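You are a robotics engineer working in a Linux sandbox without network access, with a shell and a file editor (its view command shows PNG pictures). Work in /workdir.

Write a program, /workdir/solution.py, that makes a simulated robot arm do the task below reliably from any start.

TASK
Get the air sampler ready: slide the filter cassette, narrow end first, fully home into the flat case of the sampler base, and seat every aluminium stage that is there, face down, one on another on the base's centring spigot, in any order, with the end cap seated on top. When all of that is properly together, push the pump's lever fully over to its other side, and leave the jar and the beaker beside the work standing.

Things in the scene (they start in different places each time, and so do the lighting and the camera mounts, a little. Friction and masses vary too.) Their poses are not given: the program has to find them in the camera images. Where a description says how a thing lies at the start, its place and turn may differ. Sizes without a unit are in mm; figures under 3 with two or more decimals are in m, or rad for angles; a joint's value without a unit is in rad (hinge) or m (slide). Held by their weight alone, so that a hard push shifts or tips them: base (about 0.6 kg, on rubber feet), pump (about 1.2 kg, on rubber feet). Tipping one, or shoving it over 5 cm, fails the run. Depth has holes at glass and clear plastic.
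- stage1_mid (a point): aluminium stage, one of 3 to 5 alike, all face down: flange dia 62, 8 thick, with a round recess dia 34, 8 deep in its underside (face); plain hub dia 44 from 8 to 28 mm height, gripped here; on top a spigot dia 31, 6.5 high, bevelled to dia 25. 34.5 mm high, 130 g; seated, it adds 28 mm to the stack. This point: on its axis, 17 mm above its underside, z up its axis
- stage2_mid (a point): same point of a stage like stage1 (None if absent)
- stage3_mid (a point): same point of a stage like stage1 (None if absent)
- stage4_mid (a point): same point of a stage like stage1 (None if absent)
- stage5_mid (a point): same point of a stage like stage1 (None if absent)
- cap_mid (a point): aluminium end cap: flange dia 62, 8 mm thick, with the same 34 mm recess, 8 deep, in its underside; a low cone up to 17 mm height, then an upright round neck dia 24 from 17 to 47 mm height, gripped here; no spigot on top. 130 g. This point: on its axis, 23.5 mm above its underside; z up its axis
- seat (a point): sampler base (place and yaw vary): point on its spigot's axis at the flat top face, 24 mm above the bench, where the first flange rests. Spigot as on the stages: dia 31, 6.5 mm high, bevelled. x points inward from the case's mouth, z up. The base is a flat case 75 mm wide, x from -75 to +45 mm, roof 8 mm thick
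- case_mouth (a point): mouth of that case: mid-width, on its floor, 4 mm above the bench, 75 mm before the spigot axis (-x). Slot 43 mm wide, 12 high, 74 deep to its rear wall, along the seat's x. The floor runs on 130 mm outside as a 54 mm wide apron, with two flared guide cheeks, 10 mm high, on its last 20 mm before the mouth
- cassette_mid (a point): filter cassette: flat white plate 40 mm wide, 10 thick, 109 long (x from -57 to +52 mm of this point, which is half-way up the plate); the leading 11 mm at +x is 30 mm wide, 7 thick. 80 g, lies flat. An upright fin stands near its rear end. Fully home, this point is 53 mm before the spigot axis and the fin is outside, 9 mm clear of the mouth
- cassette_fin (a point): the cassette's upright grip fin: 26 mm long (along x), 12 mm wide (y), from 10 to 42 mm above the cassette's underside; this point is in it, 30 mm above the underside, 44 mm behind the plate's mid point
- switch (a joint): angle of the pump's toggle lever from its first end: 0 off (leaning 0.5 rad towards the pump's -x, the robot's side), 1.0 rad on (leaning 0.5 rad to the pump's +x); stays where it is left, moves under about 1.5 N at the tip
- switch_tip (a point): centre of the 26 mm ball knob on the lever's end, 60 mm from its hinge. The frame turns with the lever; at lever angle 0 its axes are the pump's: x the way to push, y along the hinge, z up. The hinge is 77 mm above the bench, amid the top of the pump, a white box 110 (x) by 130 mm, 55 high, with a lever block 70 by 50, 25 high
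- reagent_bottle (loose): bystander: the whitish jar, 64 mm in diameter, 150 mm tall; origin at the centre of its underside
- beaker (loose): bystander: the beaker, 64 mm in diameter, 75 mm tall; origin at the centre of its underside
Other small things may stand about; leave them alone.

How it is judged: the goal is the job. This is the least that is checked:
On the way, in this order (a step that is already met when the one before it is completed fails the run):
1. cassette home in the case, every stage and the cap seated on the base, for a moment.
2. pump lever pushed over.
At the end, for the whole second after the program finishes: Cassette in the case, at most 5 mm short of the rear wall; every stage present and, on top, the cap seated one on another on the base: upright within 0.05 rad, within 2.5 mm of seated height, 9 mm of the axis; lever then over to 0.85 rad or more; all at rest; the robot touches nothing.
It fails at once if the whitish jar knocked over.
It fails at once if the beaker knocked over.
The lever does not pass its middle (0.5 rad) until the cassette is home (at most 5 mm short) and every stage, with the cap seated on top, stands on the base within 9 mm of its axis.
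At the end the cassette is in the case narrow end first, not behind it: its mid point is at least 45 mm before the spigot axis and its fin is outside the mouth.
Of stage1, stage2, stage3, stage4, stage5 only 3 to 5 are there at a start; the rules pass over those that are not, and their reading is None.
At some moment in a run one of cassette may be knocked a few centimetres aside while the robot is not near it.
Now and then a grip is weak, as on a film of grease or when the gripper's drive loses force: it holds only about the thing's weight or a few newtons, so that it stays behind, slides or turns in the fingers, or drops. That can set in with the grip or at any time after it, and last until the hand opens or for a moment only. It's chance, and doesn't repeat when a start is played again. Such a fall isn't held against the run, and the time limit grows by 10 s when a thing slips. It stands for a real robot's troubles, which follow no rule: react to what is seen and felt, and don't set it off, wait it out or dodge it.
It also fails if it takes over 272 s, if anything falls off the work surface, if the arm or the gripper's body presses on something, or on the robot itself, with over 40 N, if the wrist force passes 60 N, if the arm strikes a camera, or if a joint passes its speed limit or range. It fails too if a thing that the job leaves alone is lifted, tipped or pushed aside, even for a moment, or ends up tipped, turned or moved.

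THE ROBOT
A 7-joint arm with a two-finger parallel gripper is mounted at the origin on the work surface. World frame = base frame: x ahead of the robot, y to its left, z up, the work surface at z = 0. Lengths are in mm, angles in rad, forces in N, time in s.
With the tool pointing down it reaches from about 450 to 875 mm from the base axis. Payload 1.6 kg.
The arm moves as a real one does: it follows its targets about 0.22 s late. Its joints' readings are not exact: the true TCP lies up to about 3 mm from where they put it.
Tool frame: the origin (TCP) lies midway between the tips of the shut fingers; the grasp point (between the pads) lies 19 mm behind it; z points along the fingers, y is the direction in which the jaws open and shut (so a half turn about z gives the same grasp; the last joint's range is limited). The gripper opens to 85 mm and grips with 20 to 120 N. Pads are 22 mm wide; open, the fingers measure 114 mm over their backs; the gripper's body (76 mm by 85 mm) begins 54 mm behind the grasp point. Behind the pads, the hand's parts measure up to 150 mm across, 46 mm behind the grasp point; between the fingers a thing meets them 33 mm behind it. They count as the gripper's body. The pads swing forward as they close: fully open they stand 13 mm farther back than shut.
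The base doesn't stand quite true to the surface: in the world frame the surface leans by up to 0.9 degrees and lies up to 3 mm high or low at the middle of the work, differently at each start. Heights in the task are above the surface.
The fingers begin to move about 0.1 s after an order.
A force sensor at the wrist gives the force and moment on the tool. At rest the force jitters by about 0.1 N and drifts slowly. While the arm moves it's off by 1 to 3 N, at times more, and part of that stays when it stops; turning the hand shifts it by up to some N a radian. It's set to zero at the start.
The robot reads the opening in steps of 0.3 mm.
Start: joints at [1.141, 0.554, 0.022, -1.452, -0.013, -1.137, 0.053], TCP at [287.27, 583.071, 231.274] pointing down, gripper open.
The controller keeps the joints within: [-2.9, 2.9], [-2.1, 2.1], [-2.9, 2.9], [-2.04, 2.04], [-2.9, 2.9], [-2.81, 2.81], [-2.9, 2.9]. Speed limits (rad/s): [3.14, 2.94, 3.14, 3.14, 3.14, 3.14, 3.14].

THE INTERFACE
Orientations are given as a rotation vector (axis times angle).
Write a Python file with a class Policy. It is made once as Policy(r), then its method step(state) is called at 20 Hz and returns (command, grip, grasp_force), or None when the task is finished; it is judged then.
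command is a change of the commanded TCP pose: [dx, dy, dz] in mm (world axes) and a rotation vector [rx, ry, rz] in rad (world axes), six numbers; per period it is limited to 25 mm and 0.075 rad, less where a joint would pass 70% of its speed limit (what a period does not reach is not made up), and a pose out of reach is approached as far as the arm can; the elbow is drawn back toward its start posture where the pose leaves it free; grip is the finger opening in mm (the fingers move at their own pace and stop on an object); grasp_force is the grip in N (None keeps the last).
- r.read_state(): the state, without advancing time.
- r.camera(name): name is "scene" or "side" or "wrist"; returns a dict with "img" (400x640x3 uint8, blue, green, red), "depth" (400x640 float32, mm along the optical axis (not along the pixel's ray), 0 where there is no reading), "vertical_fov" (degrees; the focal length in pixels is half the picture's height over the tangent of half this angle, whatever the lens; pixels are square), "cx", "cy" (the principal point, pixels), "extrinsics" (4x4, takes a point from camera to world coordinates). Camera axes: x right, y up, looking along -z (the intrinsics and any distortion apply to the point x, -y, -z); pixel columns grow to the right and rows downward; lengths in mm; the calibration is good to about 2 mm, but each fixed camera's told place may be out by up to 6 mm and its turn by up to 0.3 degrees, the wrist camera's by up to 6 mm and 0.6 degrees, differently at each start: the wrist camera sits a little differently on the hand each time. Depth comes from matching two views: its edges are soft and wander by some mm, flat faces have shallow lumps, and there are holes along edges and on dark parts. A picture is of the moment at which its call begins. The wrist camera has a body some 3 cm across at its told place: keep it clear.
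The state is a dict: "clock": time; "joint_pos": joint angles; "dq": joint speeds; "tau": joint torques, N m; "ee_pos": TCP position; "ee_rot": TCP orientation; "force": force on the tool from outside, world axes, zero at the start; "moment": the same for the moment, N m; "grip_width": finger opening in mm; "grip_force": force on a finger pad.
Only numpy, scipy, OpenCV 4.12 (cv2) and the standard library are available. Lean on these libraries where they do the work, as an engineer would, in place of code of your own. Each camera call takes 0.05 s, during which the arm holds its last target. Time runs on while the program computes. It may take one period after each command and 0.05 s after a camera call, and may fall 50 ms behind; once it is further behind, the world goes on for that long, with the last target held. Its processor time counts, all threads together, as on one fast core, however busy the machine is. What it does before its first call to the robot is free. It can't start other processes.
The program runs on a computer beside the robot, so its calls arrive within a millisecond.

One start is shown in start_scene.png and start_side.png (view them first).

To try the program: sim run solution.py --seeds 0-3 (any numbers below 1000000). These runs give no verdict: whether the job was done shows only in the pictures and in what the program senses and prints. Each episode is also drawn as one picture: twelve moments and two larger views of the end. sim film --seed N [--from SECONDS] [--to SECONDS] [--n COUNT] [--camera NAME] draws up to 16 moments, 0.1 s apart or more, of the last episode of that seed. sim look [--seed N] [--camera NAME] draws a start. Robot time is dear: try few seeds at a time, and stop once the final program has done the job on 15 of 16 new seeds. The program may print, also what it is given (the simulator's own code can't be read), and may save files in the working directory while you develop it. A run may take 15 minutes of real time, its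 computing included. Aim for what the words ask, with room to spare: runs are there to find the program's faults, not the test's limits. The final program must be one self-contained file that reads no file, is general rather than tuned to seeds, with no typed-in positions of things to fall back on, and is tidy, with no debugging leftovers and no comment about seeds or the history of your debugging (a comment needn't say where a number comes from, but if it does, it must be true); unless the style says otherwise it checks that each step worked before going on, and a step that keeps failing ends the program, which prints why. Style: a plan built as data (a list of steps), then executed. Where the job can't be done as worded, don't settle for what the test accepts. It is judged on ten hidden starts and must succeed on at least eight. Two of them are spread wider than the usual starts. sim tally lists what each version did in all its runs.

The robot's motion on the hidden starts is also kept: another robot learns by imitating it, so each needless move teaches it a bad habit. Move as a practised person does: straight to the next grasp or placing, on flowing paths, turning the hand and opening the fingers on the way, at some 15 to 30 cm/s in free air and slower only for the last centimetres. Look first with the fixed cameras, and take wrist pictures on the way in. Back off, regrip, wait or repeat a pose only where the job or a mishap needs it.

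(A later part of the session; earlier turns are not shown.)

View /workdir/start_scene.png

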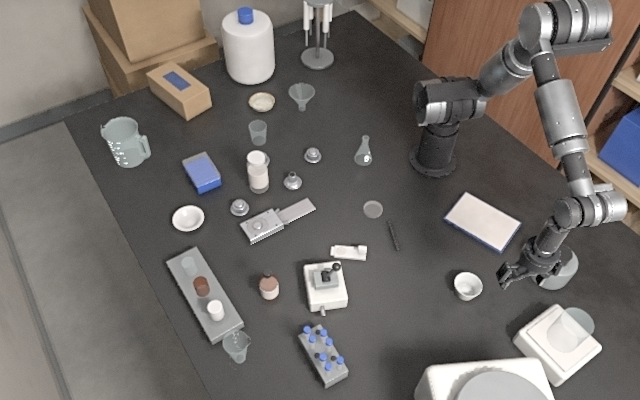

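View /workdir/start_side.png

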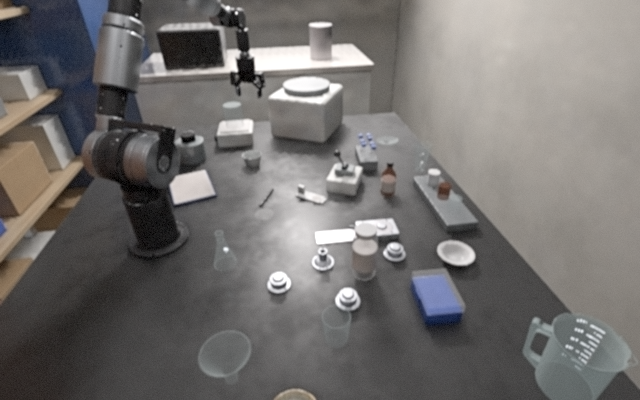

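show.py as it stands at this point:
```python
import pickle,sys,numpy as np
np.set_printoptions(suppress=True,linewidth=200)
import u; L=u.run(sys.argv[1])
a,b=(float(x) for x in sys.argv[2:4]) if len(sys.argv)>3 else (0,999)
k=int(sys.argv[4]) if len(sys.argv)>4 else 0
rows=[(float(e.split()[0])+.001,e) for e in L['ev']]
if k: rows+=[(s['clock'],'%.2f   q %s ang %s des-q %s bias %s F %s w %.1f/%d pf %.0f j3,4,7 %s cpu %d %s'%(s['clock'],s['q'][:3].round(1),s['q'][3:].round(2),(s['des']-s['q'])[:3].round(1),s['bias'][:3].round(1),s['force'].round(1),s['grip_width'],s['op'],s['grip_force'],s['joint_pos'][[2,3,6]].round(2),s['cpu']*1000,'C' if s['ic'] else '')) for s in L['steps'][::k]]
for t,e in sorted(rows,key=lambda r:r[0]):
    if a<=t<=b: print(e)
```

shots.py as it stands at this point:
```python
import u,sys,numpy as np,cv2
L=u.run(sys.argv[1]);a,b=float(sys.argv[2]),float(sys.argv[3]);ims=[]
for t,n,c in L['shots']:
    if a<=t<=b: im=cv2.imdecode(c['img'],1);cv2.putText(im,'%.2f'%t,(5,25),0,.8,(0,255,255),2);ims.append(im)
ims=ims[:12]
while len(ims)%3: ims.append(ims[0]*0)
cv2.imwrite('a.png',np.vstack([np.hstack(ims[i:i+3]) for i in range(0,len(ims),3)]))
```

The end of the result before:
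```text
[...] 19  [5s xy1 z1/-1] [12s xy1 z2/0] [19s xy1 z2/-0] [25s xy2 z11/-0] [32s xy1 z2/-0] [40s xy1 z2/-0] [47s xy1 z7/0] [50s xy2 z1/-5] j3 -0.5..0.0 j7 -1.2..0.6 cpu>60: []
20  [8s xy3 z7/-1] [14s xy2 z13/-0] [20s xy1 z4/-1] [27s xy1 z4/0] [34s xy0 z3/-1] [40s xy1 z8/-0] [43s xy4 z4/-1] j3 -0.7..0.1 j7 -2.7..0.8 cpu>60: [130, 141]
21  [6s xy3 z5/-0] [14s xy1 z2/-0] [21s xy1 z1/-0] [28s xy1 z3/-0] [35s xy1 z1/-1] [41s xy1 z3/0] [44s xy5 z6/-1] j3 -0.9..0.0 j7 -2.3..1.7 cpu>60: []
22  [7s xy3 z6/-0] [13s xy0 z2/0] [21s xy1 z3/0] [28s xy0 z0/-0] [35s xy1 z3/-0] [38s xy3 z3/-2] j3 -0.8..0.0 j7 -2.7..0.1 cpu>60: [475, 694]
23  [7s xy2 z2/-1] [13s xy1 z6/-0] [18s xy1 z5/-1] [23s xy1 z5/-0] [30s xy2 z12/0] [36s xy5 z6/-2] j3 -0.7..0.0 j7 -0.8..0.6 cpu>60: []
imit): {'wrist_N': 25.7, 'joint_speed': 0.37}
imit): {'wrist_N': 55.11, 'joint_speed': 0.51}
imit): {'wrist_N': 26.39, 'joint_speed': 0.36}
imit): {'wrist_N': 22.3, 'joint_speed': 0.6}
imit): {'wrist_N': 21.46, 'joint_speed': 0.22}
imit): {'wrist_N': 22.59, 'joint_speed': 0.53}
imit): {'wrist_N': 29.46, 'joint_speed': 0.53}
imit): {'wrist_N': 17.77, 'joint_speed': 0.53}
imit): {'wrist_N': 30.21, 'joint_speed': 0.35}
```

```bash
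cd /workdir; python3 show.py 16 18.6 22.2 1 | cut -c1-150; python3 show.py 23 32.6 35.4 1 | cut -c1-150; python3 shots.py 16 17 24; sim film --seed 16 --from 19.8 --to 21.4 --n 16 --camera wrist
```

```text
18.64   q [ 367.9 -217.1   13. ] ang [-0.09  0.   -0.01] des-q [-0.6  0.5  2.4] bias [0.4 0.3 1.6] F [-8.   4.7 23. ] w 42.3/0 pf 48 j3,4,7 [-0.62 -2.
18.69   q [ 367.9 -217.2   13. ] ang [-0.09  0.   -0.01] des-q [-0.7  0.5  6.4] bias [0.4 0.2 1.7] F [-6.9  4.6 20.7] w 42.3/0 pf 48 j3,4,7 [-0.62 -2.
18.74   q [ 367.9 -217.2   13.1] ang [-0.09  0.   -0.01] des-q [-0.7  0.6 12. ] bias [0.5 0.2 1.8] F [-4.8  4.4 14.5] w 42.3/0 pf 49 j3,4,7 [-0.62 -2.
18.79   q [ 367.9 -217.2   13.2] ang [-0.09  0.   -0.01] des-q [-0.2  1.  19. ] bias [0.6 0.1 1.8] F [-3.7  1.7 -1.5] w 42.3/0 pf 51 j3,4,7 [-0.62 -2.
18.84   q [ 367.7 -216.7   13.8] ang [-0.1  0.  -0. ] des-q [ 1.5  2.3 26.2] bias [0.6 0.1 1.6] F [-4.2  2.4 -1.7] w 42.3/0 pf 51 j3,4,7 [-0.63 -2.03 
18.89   q [ 367.  -216.3   15.9] ang [-0.1   0.01 -0.  ] des-q [ 5.2  5.5 32.1] bias [0.6 0.2 1.5] F [-4.3  1.9 -1.3] w 42.3/0 pf 51 j3,4,7 [-0.63 -2.
18.94   q [ 366.6 -216.1   19.8] ang [-0.1   0.01 -0.  ] des-q [10.3 10.9 36.2] bias [0.5 0.2 1.5] F [-4.5  1.6 -1.8] w 42.3/0 pf 51 j3,4,7 [-0.64 -2.
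18.99 fit stage sl4 A q0.98 a2968 at [ 366.7 -216.1   15. ] yaw -0.097 tilt [0.012 0.003] d [ 0.4 -0.8  0.1]
18.99   q [ 367.  -215.9   25.4] ang [-0.1   0.01 -0.  ] des-q [16.1 18.1 38.6] bias [0.5 0.2 1.4] F [-4.1  1.8 -2.8] w 42.3/0 pf 51 j3,4,7 [-0.65 -2.
19.09   q [ 370.9 -212.7   39. ] ang [-0.1   0.01 -0.01] des-q [20.8 25.  33. ] bias [0.5 0.2 1.4] F [-5.2  1.7 -1.4] w 42.3/0 pf 51 j3,4,7 [-0.68 -2.
19.14   q [ 373.5 -210.3   45.1] ang [-0.09  0.   -0.01] des-q [27.  33.1 33. ] bias [0.5 0.2 1.3] F [-4.1  2.2 -1.1] w 42.3/0 pf 51 j3,4,7 [-0.69 -2.
19.19   q [ 376.5 -206.6   51. ] ang [-0.1   0.   -0.01] des-q [32.9 40.  31.1] bias [0.6 0.2 1.4] F [-3.7  0.3 -1.9] w 42.3/0 pf 51 j3,4,7 [-0.7  -2.
19.24   q [ 380.8 -201.5   57.1] ang [-0.1   0.   -0.01] des-q [37.5 45.4 26.7] bias [0.7 0.3 1.4] F [-3.8  1.3 -1.7] w 42.3/0 pf 51 j3,4,7 [-0.72 -2.
19.29   q [ 386.7 -195.    63.4] ang [-0.1   0.   -0.01] des-q [40.5 49.5 20.8] bias [0.7 0.3 1.4] F [-3.9  1.6 -1.1] w 42.3/0 pf 51 j3,4,7 [-0.73 -1.
19.34   q [ 393.7 -187.2   69.2] ang [-0.1   0.   -0.01] des-q [42.3 52.3 15. ] bias [0.8 0.2 1.3] F [-4.7  1.7 -1. ] w 42.3/0 pf 51 j3,4,7 [-0.74 -1.
19.39   q [ 401.6 -178.3   74. ] ang [-0.09  0.   -0.01] des-q [43.  53.6 10.1] bias [0.9 0.2 1.3] F [-3.   3.  -1.7] w 42.3/0 pf 51 j3,4,7 [-0.75 -1.
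19.44   q [ 409.9 -168.8   77.8] ang [-0.09  0.   -0.01] des-q [42.4 53.2  6.3] bias [1.  0.1 1.3] F [-3.1  3.  -0.3] w 42.3/0 pf 51 j3,4,7 [-0.76 -1.
19.49   q [ 418.5 -158.7   80.6] ang [-0.09  0.   -0.  ] des-q [41.5 52.3  3.5] bias [1.  0.1 1.3] F [-4.4  2.1 -1.3] w 42.3/0 pf 51 j3,4,7 [-0.77 -1.
19.54   q [ 426.9 -148.5   82.4] ang [-0.09  0.   -0.  ] des-q [40.8 51.3  1.7] bias [1.1 0.1 1.3] F [-3.   2.3 -1.2] w 42.3/0 pf 51 j3,4,7 [-0.77 -1.
19.59   q [ 435.1 -138.4   83.5] ang [-0.09  0.   -0.  ] des-q [40.3 50.4  0.7] bias [1.2 0.  1.4] F [-2.9  1.6 -1.7] w 42.3/0 pf 51 j3,4,7 [-0.77 -1.
19.64   q [ 443.1 -128.5   84.1] ang [-0.09  0.   -0.  ] des-q [40.1 49.8  0. ] bias [ 1.2 -0.   1.4] F [-5.   2.1 -1.2] w 42.3/0 pf 51 j3,4,7 [-0.77 
19.69   q [ 450.8 -118.9   84.4] ang [-0.09  0.   -0.  ] des-q [40.1 49.3 -0.3] bias [ 1.3 -0.   1.4] F [-3.4  2.4 -1.8] w 42.3/0 pf 51 j3,4,7 [-0.77 
19.74   q [ 458.6 -109.5   84.6] ang [-0.09  0.   -0.  ] des-q [40.1 49.1 -0.5] bias [ 1.3 -0.1  1.5] F [-3.7  1.8 -1.1] w 42.3/0 pf 51 j3,4,7 [-0.78 
19.79   q [ 466.2 -100.2   84.8] ang [-0.09  0.   -0.01] des-q [40.1 49.1 -0.7] bias [ 1.3 -0.1  1.5] F [-3.5  2.9 -2.3] w 42.3/0 pf 51 j3,4,7 [-0.78 
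19.84   q [473.8 -91.4  85.2] ang [-0.09  0.   -0.01] des-q [40.3 49.5 -1.1] bias [ 1.3 -0.1  1.6] F [-4.1  2.2 -2.8] w 42.3/0 pf 51 j3,4,7 [-0.78 -1.
19.89   q [481.4 -82.7  85.5] ang [-0.09  0.   -0.01] des-q [40.4 49.9 -1.4] bias [ 1.3 -0.2  1.7] F [-4.5  1.7 -1.5] w 42.3/0 pf 51 j3,4,7 [-0.77 -1.
19.94   q [489.2 -73.6  85.5] ang [-0.09  0.   -0.01] des-q [40.4 50.  -1.4] bias [ 1.3 -0.3  1.7] F [-4.1  1.3 -0.9] w 42.3/0 pf 51 j3,4,7 [-0.77 -1.
19.99   q [496.8 -64.2  85.5] ang [-0.09  0.   -0.01] des-q [40.4 49.9 -1.4] bias [ 1.3 -0.4  1.8] F [-3.7  2.2 -1.7] w 42.3/0 pf 51 j3,4,7 [-0.77 -1.
20.04   q [504.6 -54.9  85.4] ang [-0.09  0.   -0.01] des-q [40.4 49.8 -1.4] bias [ 1.3 -0.5  1.9] F [-3.8  2.5 -3. ] w 42.3/0 pf 51 j3,4,7 [-0.76 -1.
20.09   q [512.2 -45.6  85.4] ang [-0.09  0.   -0.01] des-q [40.5 49.6 -1.3] bias [ 1.3 -0.5  1.9] F [-4.1  3.1 -1.1] w 42.3/0 pf 51 j3,4,7 [-0.75 -1.
20.14   q [519.9 -36.3  85.3] ang [-0.09  0.   -0.01] des-q [40.5 49.5 -1.2] bias [ 1.3 -0.6  2. ] F [-3.5  2.4 -1.3] w 42.3/0 pf 51 j3,4,7 [-0.74 -1.
20.19   q [527.7 -26.9  85.3] ang [-0.09  0.   -0.01] des-q [40.4 49.3 -1.2] bias [ 1.4 -0.6  2. ] F [-2.8  3.4 -3. ] w 42.3/0 pf 51 j3,4,7 [-0.74 -1.
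20.24   q [535.3 -17.6  85.2] ang [-0.09  0.   -0.01] des-q [40.  48.6 -1.1] bias [ 1.4 -0.7  2.1] F [-3.7  2.5 -2.9] w 42.3/0 pf 51 j3,4,7 [-0.73 -1.
20.29 fit stage sl4 A q0.98 a2921 at [542.8  -8.5  74.8] yaw -0.093 tilt [0.005 0.006] d [-0.   0.1 -0.1]
20.29   q [543.1  -8.3  85.2] ang [-0.09  0.   -0.01] des-q [38.2 46.4 -1.2] bias [ 1.4 -0.7  2.1] F [-3.8  2.2 -0.3] w 42.3/0 pf 51 j3,4,7 [-0.71 -1.
20.39   q [558.1   9.9  85.1] ang [-0.09  0.   -0.01] des-q [28.1 34.  -1. ] bias [ 1.3 -0.8  2.2] F [-3.4  2.6 -0.9] w 42.3/0 pf 51 j3,4,7 [-0.69 -1.
20.44   q [564.1  17.6  84.9] ang [-0.09  0.   -0.01] des-q [24.8 29.5 -0.8] bias [ 1.3 -0.8  2.2] F [-3.   4.2 -2. ] w 42.3/0 pf 51 j3,4,7 [-0.68 -1.
20.49   q [569.3  24.1  84.8] ang [-0.09  0.   -0.01] des-q [20.6 24.1 -0.8] bias [ 1.3 -0.8  2.3] F [-3.1  3.2 -0.7] w 42.3/0 pf 51 j3,4,7 [-0.68 -1.
20.54   q [574.2  30.1  84.8] ang [-0.09  0.   -0.01] des-q [15.7 18.2 -1.5] bias [ 1.2 -0.8  2.3] F [-3.5  2.9 -0.3] w 42.3/0 pf 51 j3,4,7 [-0.67 -1.
20.59   q [578.8  35.5  84.7] ang [-0.09  0.   -0.01] des-q [11.2 12.8 -3.2] bias [ 1.1 -0.9  2.4] F [-3.   2.2 -0.3] w 43.3/0 pf 18 j3,4,7 [-0.66 -1.
20.64   q [582.3  40.1  84.5] ang [-0.09  0.   -0.01] des-q [ 7.6  8.2 -5.8] bias [ 0.9 -0.9  2.4] F [-3.6  2.8 -1. ] w 43.5/0 pf 8 j3,4,7 [-0.65 -1.6
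20.69   q [584.5  43.9  83.7] ang [-0.09  0.   -0.01] des-q [ 5.4  4.4 -8.2] bias [ 0.7 -0.8  2.3] F [-3.2  2.5 -0.4] w 41.5/0 pf 53 j3,4,7 [-0.64 -1.
20.74   q [585.5  46.7  82.4] ang [-0.09  0.01 -0.01] des-q [ 4.5  1.7 -9.6] bias [ 0.4 -0.5  2.1] F [-3.6  2.8 -1. ] w 41.5/0 pf 53 j3,4,7 [-0.62 -1.
20.79   q [586.4  48.2  80.6] ang [-0.09  0.01 -0.01] des-q [  3.6   0.1 -10.1] bias [ 0.1 -0.2  1.8] F [-3.6  3.1 -0.9] w 41.5/0 pf 53 j3,4,7 [-0.61 
20.84   q [587.5  48.9  78.8] ang [-0.09  0.01 -0.01] des-q [ 2.4 -0.6 -9.8] bias [0.  0.  1.5] F [-3.7  2.6 -1.2] w 41.5/0 pf 53 j3,4,7 [-0.6  -1.6  
20.89   q [588.8  49.3  76.9] ang [-0.09  0.01 -0.01] des-q [ 1.2 -0.9 -8.9] bias [0.1 0.2 1.4] F [-2.9  2.4 -1.7] w 41.5/0 pf 53 j3,4,7 [-0.59 -1.6  
20.94   q [589.6  49.2  74.8] ang [-0.09  0.01 -0.01] des-q [ 0.3 -0.9 -7.4] bias [0.2 0.3 1.4] F [-3.5  2.1 -1.7] w 41.5/0 pf 53 j3,4,7 [-0.58 -1.6  
20.99   q [589.9  49.   72.8] ang [-0.09  0.01 -0.01] des-q [ 0.1 -0.7 -5.9] bias [0.3 0.3 1.3] F [-3.8  2.1 -1.6] w 41.5/0 pf 53 j3,4,7 [-0.57 -1.61 
21.04   q [589.9  48.6  71. ] ang [-0.09  0.01 -0.01] des-q [ 0.1 -0.3 -4.7] bias [0.3 0.3 1.3] F [-3.9  2.1 -1.3] w 41.5/0 pf 53 j3,4,7 [-0.56 -1.61 
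21.09   q [590.   48.4  70.2] ang [-0.09  0.01 -0.01] des-q [0. 0. 0.] bias [0.3 0.3 1.4] F [-6.9  4.9 20.9] w 41.5/0 pf 55 j3,4,7 [-0.55 -1.61 -0.19]
21.14   q [590.7  48.1  70.2] ang [-0.09  0.01 -0.01] des-q [-0.6  0.3 -0. ] bias [0.5 0.2 1.7] F [-6.   3.6 15.1] w 41.5/0 pf 55 j3,4,7 [-0.54 -1.61 
21.19   q [591.2  47.8  70.2] ang [-0.09  0.   -0.01] des-q [-1.1  0.6 -0. ] bias [0.7 0.1 2.1] F [-6.4  4.  15.6] w 41.5/0 pf 55 j3,4,7 [-0.53 -1.61 
21.24   q [591.1  47.9  70.3] ang [-0.09  0.   -0.01] des-q [-1.1  0.5 -0.1] bias [0.9 0.  2.4] F [-5.2  3.  10.2] w 41.5/0 pf 54 j3,4,7 [-0.52 -1.62 
21.29   q [591.1  47.9  70.3] ang [-0.09  0.   -0.01] des-q [-1.1  0.5 -0.1] bias [ 1.  -0.   2.5] F [-4.6  2.5  7.9] w 41.5/0 pf 54 j3,4,7 [-0.52 -1.
21.34   q [591.1  47.9  70.3] ang [-0.09  0.   -0.01] des-q [-1.1  0.5  0.1] bias [ 1.1 -0.1  2.5] F [-4.1  2.1  7.3] w 41.5/0 pf 54 j3,4,7 [-0.51 -1.
21.39   q [591.1  47.9  70.3] ang [-0.09  0.   -0.01] des-q [-1.   0.5  1.5] bias [ 1.2 -0.1  2.5] F [-4.1  2.1  7.5] w 41.5/0 pf 54 j3,4,7 [-0.5  -1.
21.44   q [591.   47.9  70.3] ang [-0.09  0.   -0.01] des-q [-1.   0.5  4.6] bias [ 1.3 -0.2  2.5] F [-3.6  2.1  7.2] w 41.5/0 pf 54 j3,4,7 [-0.49 -1.
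21.49   q [591.   47.9  70.3] ang [-0.09  0.   -0.01] des-q [-1.   0.5  9. ] bias [ 1.4 -0.3  2.5] F [-3.2  1.9  5.3] w 41.5/0 pf 54 j3,4,7 [-0.48 -1.
21.54   q [590.6  48.1  70.4] ang [-0.09  0.01 -0.01] des-q [-0.6  0.3 13.5] bias [ 1.5 -0.3  2.5] F [-3.8  1.7  0.3] w 41.5/0 pf 53 j3,4,7 [-0.48 -1.
21.59   q [589.7  48.4  70.7] ang [-0.09  0.01 -0.01] des-q [ 0.3 -0.  16.9] bias [ 1.3 -0.2  2.3] F [-4.1  2.7 -1.7] w 41.5/0 pf 53 j3,4,7 [-0.47 -1.
21.64   q [589.3  48.6  72. ] ang [-0.09  0.01 -0.01] des-q [ 0.6 -0.4 17.6] bias [ 1.1 -0.2  2.1] F [-3.4  2.8 -1.9] w 41.5/0 pf 53 j3,4,7 [-0.46 -1.
21.69   q [588.9  48.8  74.6] ang [-0.09  0.01 -0.01] des-q [ 0.1 -1.5 15.6] bias [ 0.9 -0.1  1.8] F [-4.3  3.4 -1. ] w 41.5/0 pf 53 j3,4,7 [-0.46 -1.
21.74   q [589.   48.9  77.9] ang [-0.09  0.01 -0.01] des-q [-2.1 -4.3 12.3] bias [ 0.8 -0.   1.6] F [-3.7  2.3 -0.8] w 41.5/0 pf 53 j3,4,7 [-0.45 -1.
21.79   q [589.2  48.8  81.3] ang [-0.09  0.01 -0.01] des-q [-6.2 -8.8  8.8] bias [0.7 0.  1.4] F [-3.5  2.9 -0.6] w 41.5/0 pf 53 j3,4,7 [-0.45 -1.63 
21.84   q [589.4  48.6  84.3] ang [-0.09  0.01 -0.01] des-q [-11.9 -15.1   5.9] bias [0.7 0.1 1.3] F [-4.   3.7 -0.5] w 41.5/0 pf 53 j3,4,7 [-0.44 -1.
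21.89   q [588.7  47.7  86.3] ang [-0.09  0.01 -0.01] des-q [-18.1 -22.5   3.8] bias [0.7 0.1 1.2] F [-3.6  3.6 -0.5] w 41.5/0 pf 53 j3,4,7 [-0.44 -1.
21.94   q [586.6  45.9  87.5] ang [-0.09  0.01 -0.01] des-q [-23.5 -29.7   2.6] bias [0.6 0.1 1.2] F [-3.6  3.  -0.6] w 41.5/0 pf 53 j3,4,7 [-0.43 -1.
21.99   q [583.6  42.6  88.1] ang [-0.09  0.01 -0.01] des-q [-28.3 -35.5   2.1] bias [0.5 0.1 1.2] F [-4.2  2.6 -1.6] w 41.5/0 pf 53 j3,4,7 [-0.43 -1.
22.04   q [579.6  37.7  88.3] ang [-0.09  0.01 -0.01] des-q [-32.  -39.8   1.8] bias [0.4 0.  1.1] F [-3.5  3.2 -1.4] w 41.5/0 pf 53 j3,4,7 [-0.42 -1.
22.09   q [574.5  31.3  88.6] ang [-0.09  0.01 -0.01] des-q [-34.6 -42.6   1.6] bias [0.3 0.  1. ] F [-3.3  2.9 -1.7] w 41.5/0 pf 53 j3,4,7 [-0.42 -1.
22.14   q [568.5  24.   88.9] ang [-0.09  0.01 -0.01] des-q [-36.4 -44.5   1.3] bias [ 0.3 -0.   1. ] F [-2.8  3.9 -0.5] w 41.5/0 pf 53 j3,4,7 [-0.41 
22.19   q [562.1  15.9  89.2] ang [-0.09  0.01 -0.01] des-q [-37.7 -45.6   0.9] bias [ 0.2 -0.1  1. ] F [-3.9  2.9 -0.8] w 41.5/0 pf 53 j3,4,7 [-0.41 
32.65   q [432.7 328.7 191. ] ang [ 0.18 -0.   -0.  ] des-q [-15.9  51.   -2.2] bias [0.3 1.  0.8] F [-3.1 -4.9  1.5] w 0.0/0 pf 0 j3,4,7 [-0.09 -1.77
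32.70   q [429.7 338.3 190.8] ang [ 0.19 -0.    0.  ] des-q [-17.4  54.6  -5.6] bias [0.3 1.  0.8] F [-1.5 -4.5  1.4] w 0.0/0 pf 0 j3,4,7 [-0.08 -1.77
32.75   q [427.  347.1 190.6] ang [ 0.2 -0.  -0. ] des-q [-19.6  59.  -11.1] bias [0.3 1.  0.8] F [-1.5 -4.7  1.6] w 0.0/0 pf 0 j3,4,7 [-0.07 -1.76  0
32.80   q [424.3 356.5 190.1] ang [ 0.2 -0.  -0. ] des-q [-21.8  61.8 -17.7] bias [0.3 1.  0.8] F [-1.2 -5.8  1.1] w 0.0/0 pf 0 j3,4,7 [-0.07 -1.75  0
32.85   q [421.3 367.3 189. ] ang [ 0.21 -0.   -0.  ] des-q [-22.9  61.1 -23.4] bias [0.3 1.1 0.8] F [-0.8 -7.8  0.1] w 0.0/0 pf 0 j3,4,7 [-0.06 -1.74
32.90   q [417.7 379.1 186.7] ang [ 0.23 -0.   -0.  ] des-q [-22.1  56.2 -26.3] bias [0.3 1.1 0.8] F [-0.2 -6.6  0.9] w 0.0/0 pf 0 j3,4,7 [-0.05 -1.73
32.95   q [413.2 391.  182.8] ang [ 0.24  0.   -0.  ] des-q [-19.1  47.9 -25.5] bias [0.4 1.1 0.8] F [-0.5 -6.6 -0.3] w 0.0/0 pf 0 j3,4,7 [-0.05 -1.72
32.95 fit pump sl10  q0.92 a18133 at [ 4.551e+02  4.580e+02 -2.000e-01] yaw 0.304 tilt [0.006 0.005] d [-1.7 -0.6  0. ]
32.95 lever 0.02000000000000013
33.05   q [404.3 412.9 171.9] ang [ 0.26  0.   -0.  ] des-q [-10.7  27.1 -17. ] bias [0.4 1.  0.8] F [-1.7 -4.7  1. ] w 0.0/0 pf 0 j3,4,7 [-0.03 -1.71
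33.10   q [400.6 420.7 166.8] ang [ 0.27  0.01 -0.  ] des-q [ -6.8  19.4 -15. ] bias [0.4 1.  0.7] F [-1.5 -4.4 -0.5] w 0.0/0 pf 0 j3,4,7 [-0.03 -1.7 
33.15   q [398.  426.5 162.8] ang [ 0.28  0.01 -0.  ] des-q [ -3.8  13.6 -15.9] bias [0.2 0.7 0.3] F [-1.5 -5.2 -1.5] w 0.0/0 pf 0 j3,4,7 [-0.02 -1.7 
33.20   q [396.3 430.8 159.7] ang [ 0.28  0.01 -0.  ] des-q [ -1.8   9.2 -19.2] bias [0.2 0.5 0.1] F [-1.5 -5.  -0.9] w 0.0/0 pf 0 j3,4,7 [-0.02 -1.69
33.25   q [395.5 433.9 157.1] ang [ 0.28  0.01 -0.  ] des-q [ -0.4   6.1 -23.2] bias [ 0.2  0.4 -0.1] F [-1.5 -5.5 -0.1] w 0.0/0 pf 0 j3,4,7 [-0.02 -1
33.30   q [395.2 436.1 154.4] ang [ 0.29  0.01 -0.  ] des-q [  0.3   3.8 -26.2] bias [ 0.2  0.3 -0.1] F [-1.6 -5.4 -0.6] w 0.0/0 pf 0 j3,4,7 [-0.02 -1
33.35   q [395.6 438.1 151.3] ang [ 0.29  0.   -0.  ] des-q [  0.2   1.8 -27.1] bias [ 0.3  0.4 -0.1] F [-1.1 -4.   1. ] w 0.0/0 pf 0 j3,4,7 [-0.02 -1
33.40   q [396.1 439.4 147.1] ang [ 0.29  0.   -0.  ] des-q [  0.2   0.6 -25. ] bias [0.4 0.4 0. ] F [-1.3 -3.9  0.3] w 0.0/0 pf 0 j3,4,7 [-0.02 -1.69
33.45   q [396.2 439.9 142. ] ang [ 0.29  0.   -0.  ] des-q [  1.3   0.5 -20.6] bias [0.6 0.6 0.3] F [ 0.6 -4.2  0.9] w 0.0/0 pf 0 j3,4,7 [-0.02 -1.7 
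33.50   q [395.9 440.  136.6] ang [ 0.3  0.  -0. ] des-q [  3.3   0.9 -15.4] bias [0.7 0.7 0.6] F [-0.2 -4.3  0.5] w 0.0/0 pf 0 j3,4,7 [-0.02 -1.7   0
33.55   q [395.6 440.2 131.9] ang [ 0.3   0.01 -0.  ] des-q [  6.1   1.5 -10.6] bias [0.6 0.7 0.7] F [-0.9 -4.2 -0.3] w 0.0/0 pf 0 j3,4,7 [-0.02 -1.7 
33.60   q [395.6 440.5 128.2] ang [ 0.3   0.01 -0.  ] des-q [ 9.2  2.2 -7. ] bias [0.5 0.8 0.7] F [-0.5 -4.   0.1] w 0.0/0 pf 0 j3,4,7 [-0.02 -1.7   0
33.65   q [395.8 440.8 125.4] ang [ 0.3   0.01 -0.  ] des-q [12.4  3.  -4.2] bias [0.3 0.9 0.7] F [-1.7 -4.1 -0.6] w 0.0/0 pf 0 j3,4,7 [-0.02 -1.7   0
33.70   q [396.6 440.7 123.5] ang [ 0.3   0.01 -0.  ] des-q [15.   4.1 -2.3] bias [0.  0.8 0.6] F [-1.  -4.3 -0.5] w 0.0/0 pf 0 j3,4,7 [-0.01 -1.7   0
33.75   q [398.5 441.2 122.5] ang [ 0.3   0.01 -0.  ] des-q [16.5  4.7 -1.4] bias [-0.2  0.8  0.6] F [-0.9 -4.8 -0.4] w 0.0/0 pf 0 j3,4,7 [-0.01 -1.7 
33.80   q [401.5 442.4 122.2] ang [ 0.3   0.01 -0.  ] des-q [17.   4.6 -1. ] bias [-0.2  0.9  0.6] F [-1.6 -5.2 -0.3] w 0.0/0 pf 0 j3,4,7 [-0.01 -1.69
33.85   q [404.8 443.6 122. ] ang [ 0.3   0.01 -0.  ] des-q [17.   4.5 -0.9] bias [-0.1  1.   0.6] F [-0.7 -5.4 -0.1] w 0.0/0 pf 0 j3,4,7 [-0.01 -1.69
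33.90   q [408.  444.3 121.9] ang [ 0.3   0.01 -0.  ] des-q [17.2  4.8 -0.8] bias [-0.   1.1  0.7] F [-5.5 -5.5  5.1] w -0.0/0 pf 3 j3,4,7 [-0.01 -1.6
33.95   q [409.  444.4 122. ] ang [ 0.3   0.01 -0.  ] des-q [-0.   0.   0.2] bias [-0.5  1.   0.8] F [-18.5  -6.9  21.4] w -0.0/0 pf 9 j3,4,7 [-0.01 -
33.95 fit pump sl14  q0.93 a18663 at [ 4.537e+02  4.590e+02 -1.000e-01] yaw 0.311 tilt [0.005 0.006] d [-1.4  1.   0. ]
33.95 lever 0.050000000000000155
34.05   q [413.7 446.4 122.2] ang [ 0.31  0.01 -0.  ] des-q [0.  0.  0.2] bias [-1.3  0.9  1. ] F [-13.8  -9.2  18.1] w 0.0/0 pf 7 j3,4,7 [-0.01 -1.66
34.05 fit pump sl14  q0.94 a18769 at [ 4.613e+02  4.586e+02 -2.000e-01] yaw 0.231 tilt [0.006 0.006] d [ 7.7 -0.5 -0. ]
34.05 lever 0.030000000000000138
34.15   q [416.5 447.1 121.3] ang [ 0.3   0.01 -0.  ] des-q [-2.7 -0.5  2.7] bias [-1.8  0.8  0.9] F [-5.1 -5.8  5.5] w 0.0/0 pf 2 j3,4,7 [-0.01 -1.65
34.20   q [416.2 446.9 120.9] ang [ 0.3   0.01 -0.  ] des-q [-2.1 -0.1  6.9] bias [-1.4  1.   0.7] F [-0.8 -4.3  0. ] w 0.0/0 pf 0 j3,4,7 [-0.01 -1.66
34.25   q [416.1 446.6 121. ] ang [ 0.3   0.01 -0.  ] des-q [-1.5  0.5 12.7] bias [-0.7  1.1  0.6] F [-0.9 -5.1  0.2] w 0.0/0 pf 0 j3,4,7 [-0.01 -1.66
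34.30   q [415.9 446.5 121.4] ang [ 0.3   0.01 -0.  ] des-q [-0.7  1.1 19.6] bias [-0.3  1.2  0.5] F [-0.9 -4.4 -0.2] w 0.0/0 pf 0 j3,4,7 [-0.01 -1.66
34.35   q [415.6 445.7 122.5] ang [ 0.3   0.01 -0.  ] des-q [ 0.5  2.5 25.9] bias [-0.1  1.   0.3] F [-0.6 -5.3 -0.1] w 0.0/0 pf 0 j3,4,7 [-0.01 -1.66
34.40   q [415.6 445.3 125. ] ang [ 0.3   0.01 -0.01] des-q [ 1.2  3.5 29.3] bias [-0.1  0.9  0.3] F [ 0.1 -5.6  0.1] w 0.0/0 pf 0 j3,4,7 [-0.01 -1.65
34.45   q [416.  445.5 129.3] ang [ 0.29  0.01 -0.01] des-q [ 1.5  3.9 28.8] bias [-0.   0.8  0.3] F [-0.1 -6.2 -0.5] w 0.0/0 pf 0 j3,4,7 [-0.01 -1.65
34.50   q [416.3 446.2 134.8] ang [ 0.29  0.01 -0.01] des-q [ 0.1  3.2 24.9] bias [0.  0.8 0.3] F [-0.2 -5.6 -1. ] w 0.0/0 pf 0 j3,4,7 [-0.01 -1.64  0
34.55   q [416.8 447.2 141.1] ang [ 0.28  0.01 -0.01] des-q [-4.8  1.1 18.9] bias [0.2 0.7 0.3] F [-0.5 -4.9  0.6] w 0.0/0 pf 0 j3,4,7 [-0.01 -1.64  0
34.60   q [417.4 448.1 147. ] ang [ 0.27  0.01 -0.  ] des-q [-11.7  -1.7  13. ] bias [0.4 0.8 0.4] F [-0.3 -5.   0. ] w 0.0/0 pf 0 j3,4,7 [-0.01 -1.63
34.65   q [417.4 448.8 151.7] ang [ 0.26  0.01 -0.  ] des-q [-17.3  -4.    7. ] bias [0.5 0.9 0.5] F [-1.1 -4.7 -0.4] w 0.0/0 pf 0 j3,4,7 [-0.02 -1.62
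34.65 fit pump sl10  q0.93 a17969 at [ 4.618e+02  4.604e+02 -1.000e-01] yaw 0.300 tilt [0.005 0.006] d [0.5 1.8 0.1]
34.65 lever 0.060000000000000164
34.75   q [414.2 449.  157.1] ang [ 0.25  0.01 -0.  ] des-q [-16.6  -4.9  -1.9] bias [0.5 1.  0.6] F [-1.1 -4.3  0.1] w 0.0/0 pf 0 j3,4,7 [-0.02 -1.63
34.80   q [411.2 448.3 158.4] ang [ 0.25  0.01 -0.  ] des-q [-13.4  -4.5  -6.8] bias [0.6 1.1 0.6] F [-0.6 -4.1  0.4] w 0.0/0 pf 0 j3,4,7 [-0.02 -1.63
34.85   q [407.6 447.2 158.7] ang [ 0.24  0.01 -0.  ] des-q [ -9.   -3.6 -12.1] bias [0.5 1.1 0.6] F [-0.7 -5.   0.8] w 0.0/0 pf 0 j3,4,7 [-0.03 -1.64
34.90   q [404.4 446.4 158.1] ang [ 0.24  0.01 -0.  ] des-q [ -4.8  -3.1 -17.8] bias [0.4 1.1 0.6] F [-1.1 -5.6 -0. ] w 0.0/0 pf 0 j3,4,7 [-0.03 -1.65
34.95   q [401.9 445.6 156.6] ang [ 0.24  0.01 -0.  ] des-q [ -1.3  -2.6 -22.9] bias [0.4 1.2 0.6] F [-1.7 -5.1  0.2] w 0.0/0 pf 0 j3,4,7 [-0.03 -1.66
35.00   q [400.4 445.1 154.2] ang [ 0.24  0.01 -0.  ] des-q [  1.1  -2.4 -26.2] bias [0.4 1.2 0.6] F [-0.5 -4.7 -0.2] w 0.0/0 pf 0 j3,4,7 [-0.03 -1.66
35.05   q [400.  444.7 150.9] ang [ 0.25  0.01 -0.  ] des-q [  2.1  -2.  -26.8] bias [0.4 1.2 0.6] F [-0.8 -5.7  0.1] w 0.0/0 pf 0 j3,4,7 [-0.03 -1.67
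35.10   q [399.8 444.4 146.5] ang [ 0.25  0.01 -0.  ] des-q [  3.1  -1.7 -24.4] bias [0.4 1.2 0.7] F [-0.7 -5.9  0.8] w 0.0/0 pf 0 j3,4,7 [-0.03 -1.67
35.15   q [399.8 444.1 141.1] ang [ 0.26  0.01 -0.  ] des-q [  4.3  -1.2 -19.7] bias [0.3 1.3 0.8] F [-0.4 -5.9  0.7] w 0.0/0 pf 0 j3,4,7 [-0.02 -1.68
35.20   q [400.  443.7 135.6] ang [ 0.27  0.01 -0.  ] des-q [  5.8  -0.2 -14.2] bias [0.2 1.4 0.9] F [-0.1 -5.2  0.8] w 0.0/0 pf 0 j3,4,7 [-0.02 -1.68
35.25   q [400.4 443.2 130.6] ang [ 0.28  0.01 -0.  ] des-q [ 8.   1.1 -9.3] bias [-0.   1.4  0.9] F [ 0.5 -6.3 -0. ] w 0.0/0 pf 0 j3,4,7 [-0.02 -1.69
35.30   q [401.1 442.9 126.9] ang [ 0.29  0.01 -0.01] des-q [10.3  2.4 -5.6] bias [-0.1  1.4  0.7] F [-0.5 -4.7 -0.4] w 0.0/0 pf 0 j3,4,7 [-0.02 -1.69
35.35   q [402.3 442.6 124.3] ang [ 0.29  0.01 -0.01] des-q [12.5  3.7 -3.1] bias [-0.2  1.3  0.6] F [-0.1 -4.6  0.3] w 0.0/0 pf 0 j3,4,7 [-0.02 -1.69
35.40   q [403.6 442.2 122.6] ang [ 0.29  0.01 -0.01] des-q [14.7  5.1 -1.3] bias [-0.3  1.   0.4] F [-0.8 -4.9 -0.8] w 0.0/0 pf 0 j3,4,7 [-0.02 -1.69
picture: /workdir/pics/part_1_16.png
```

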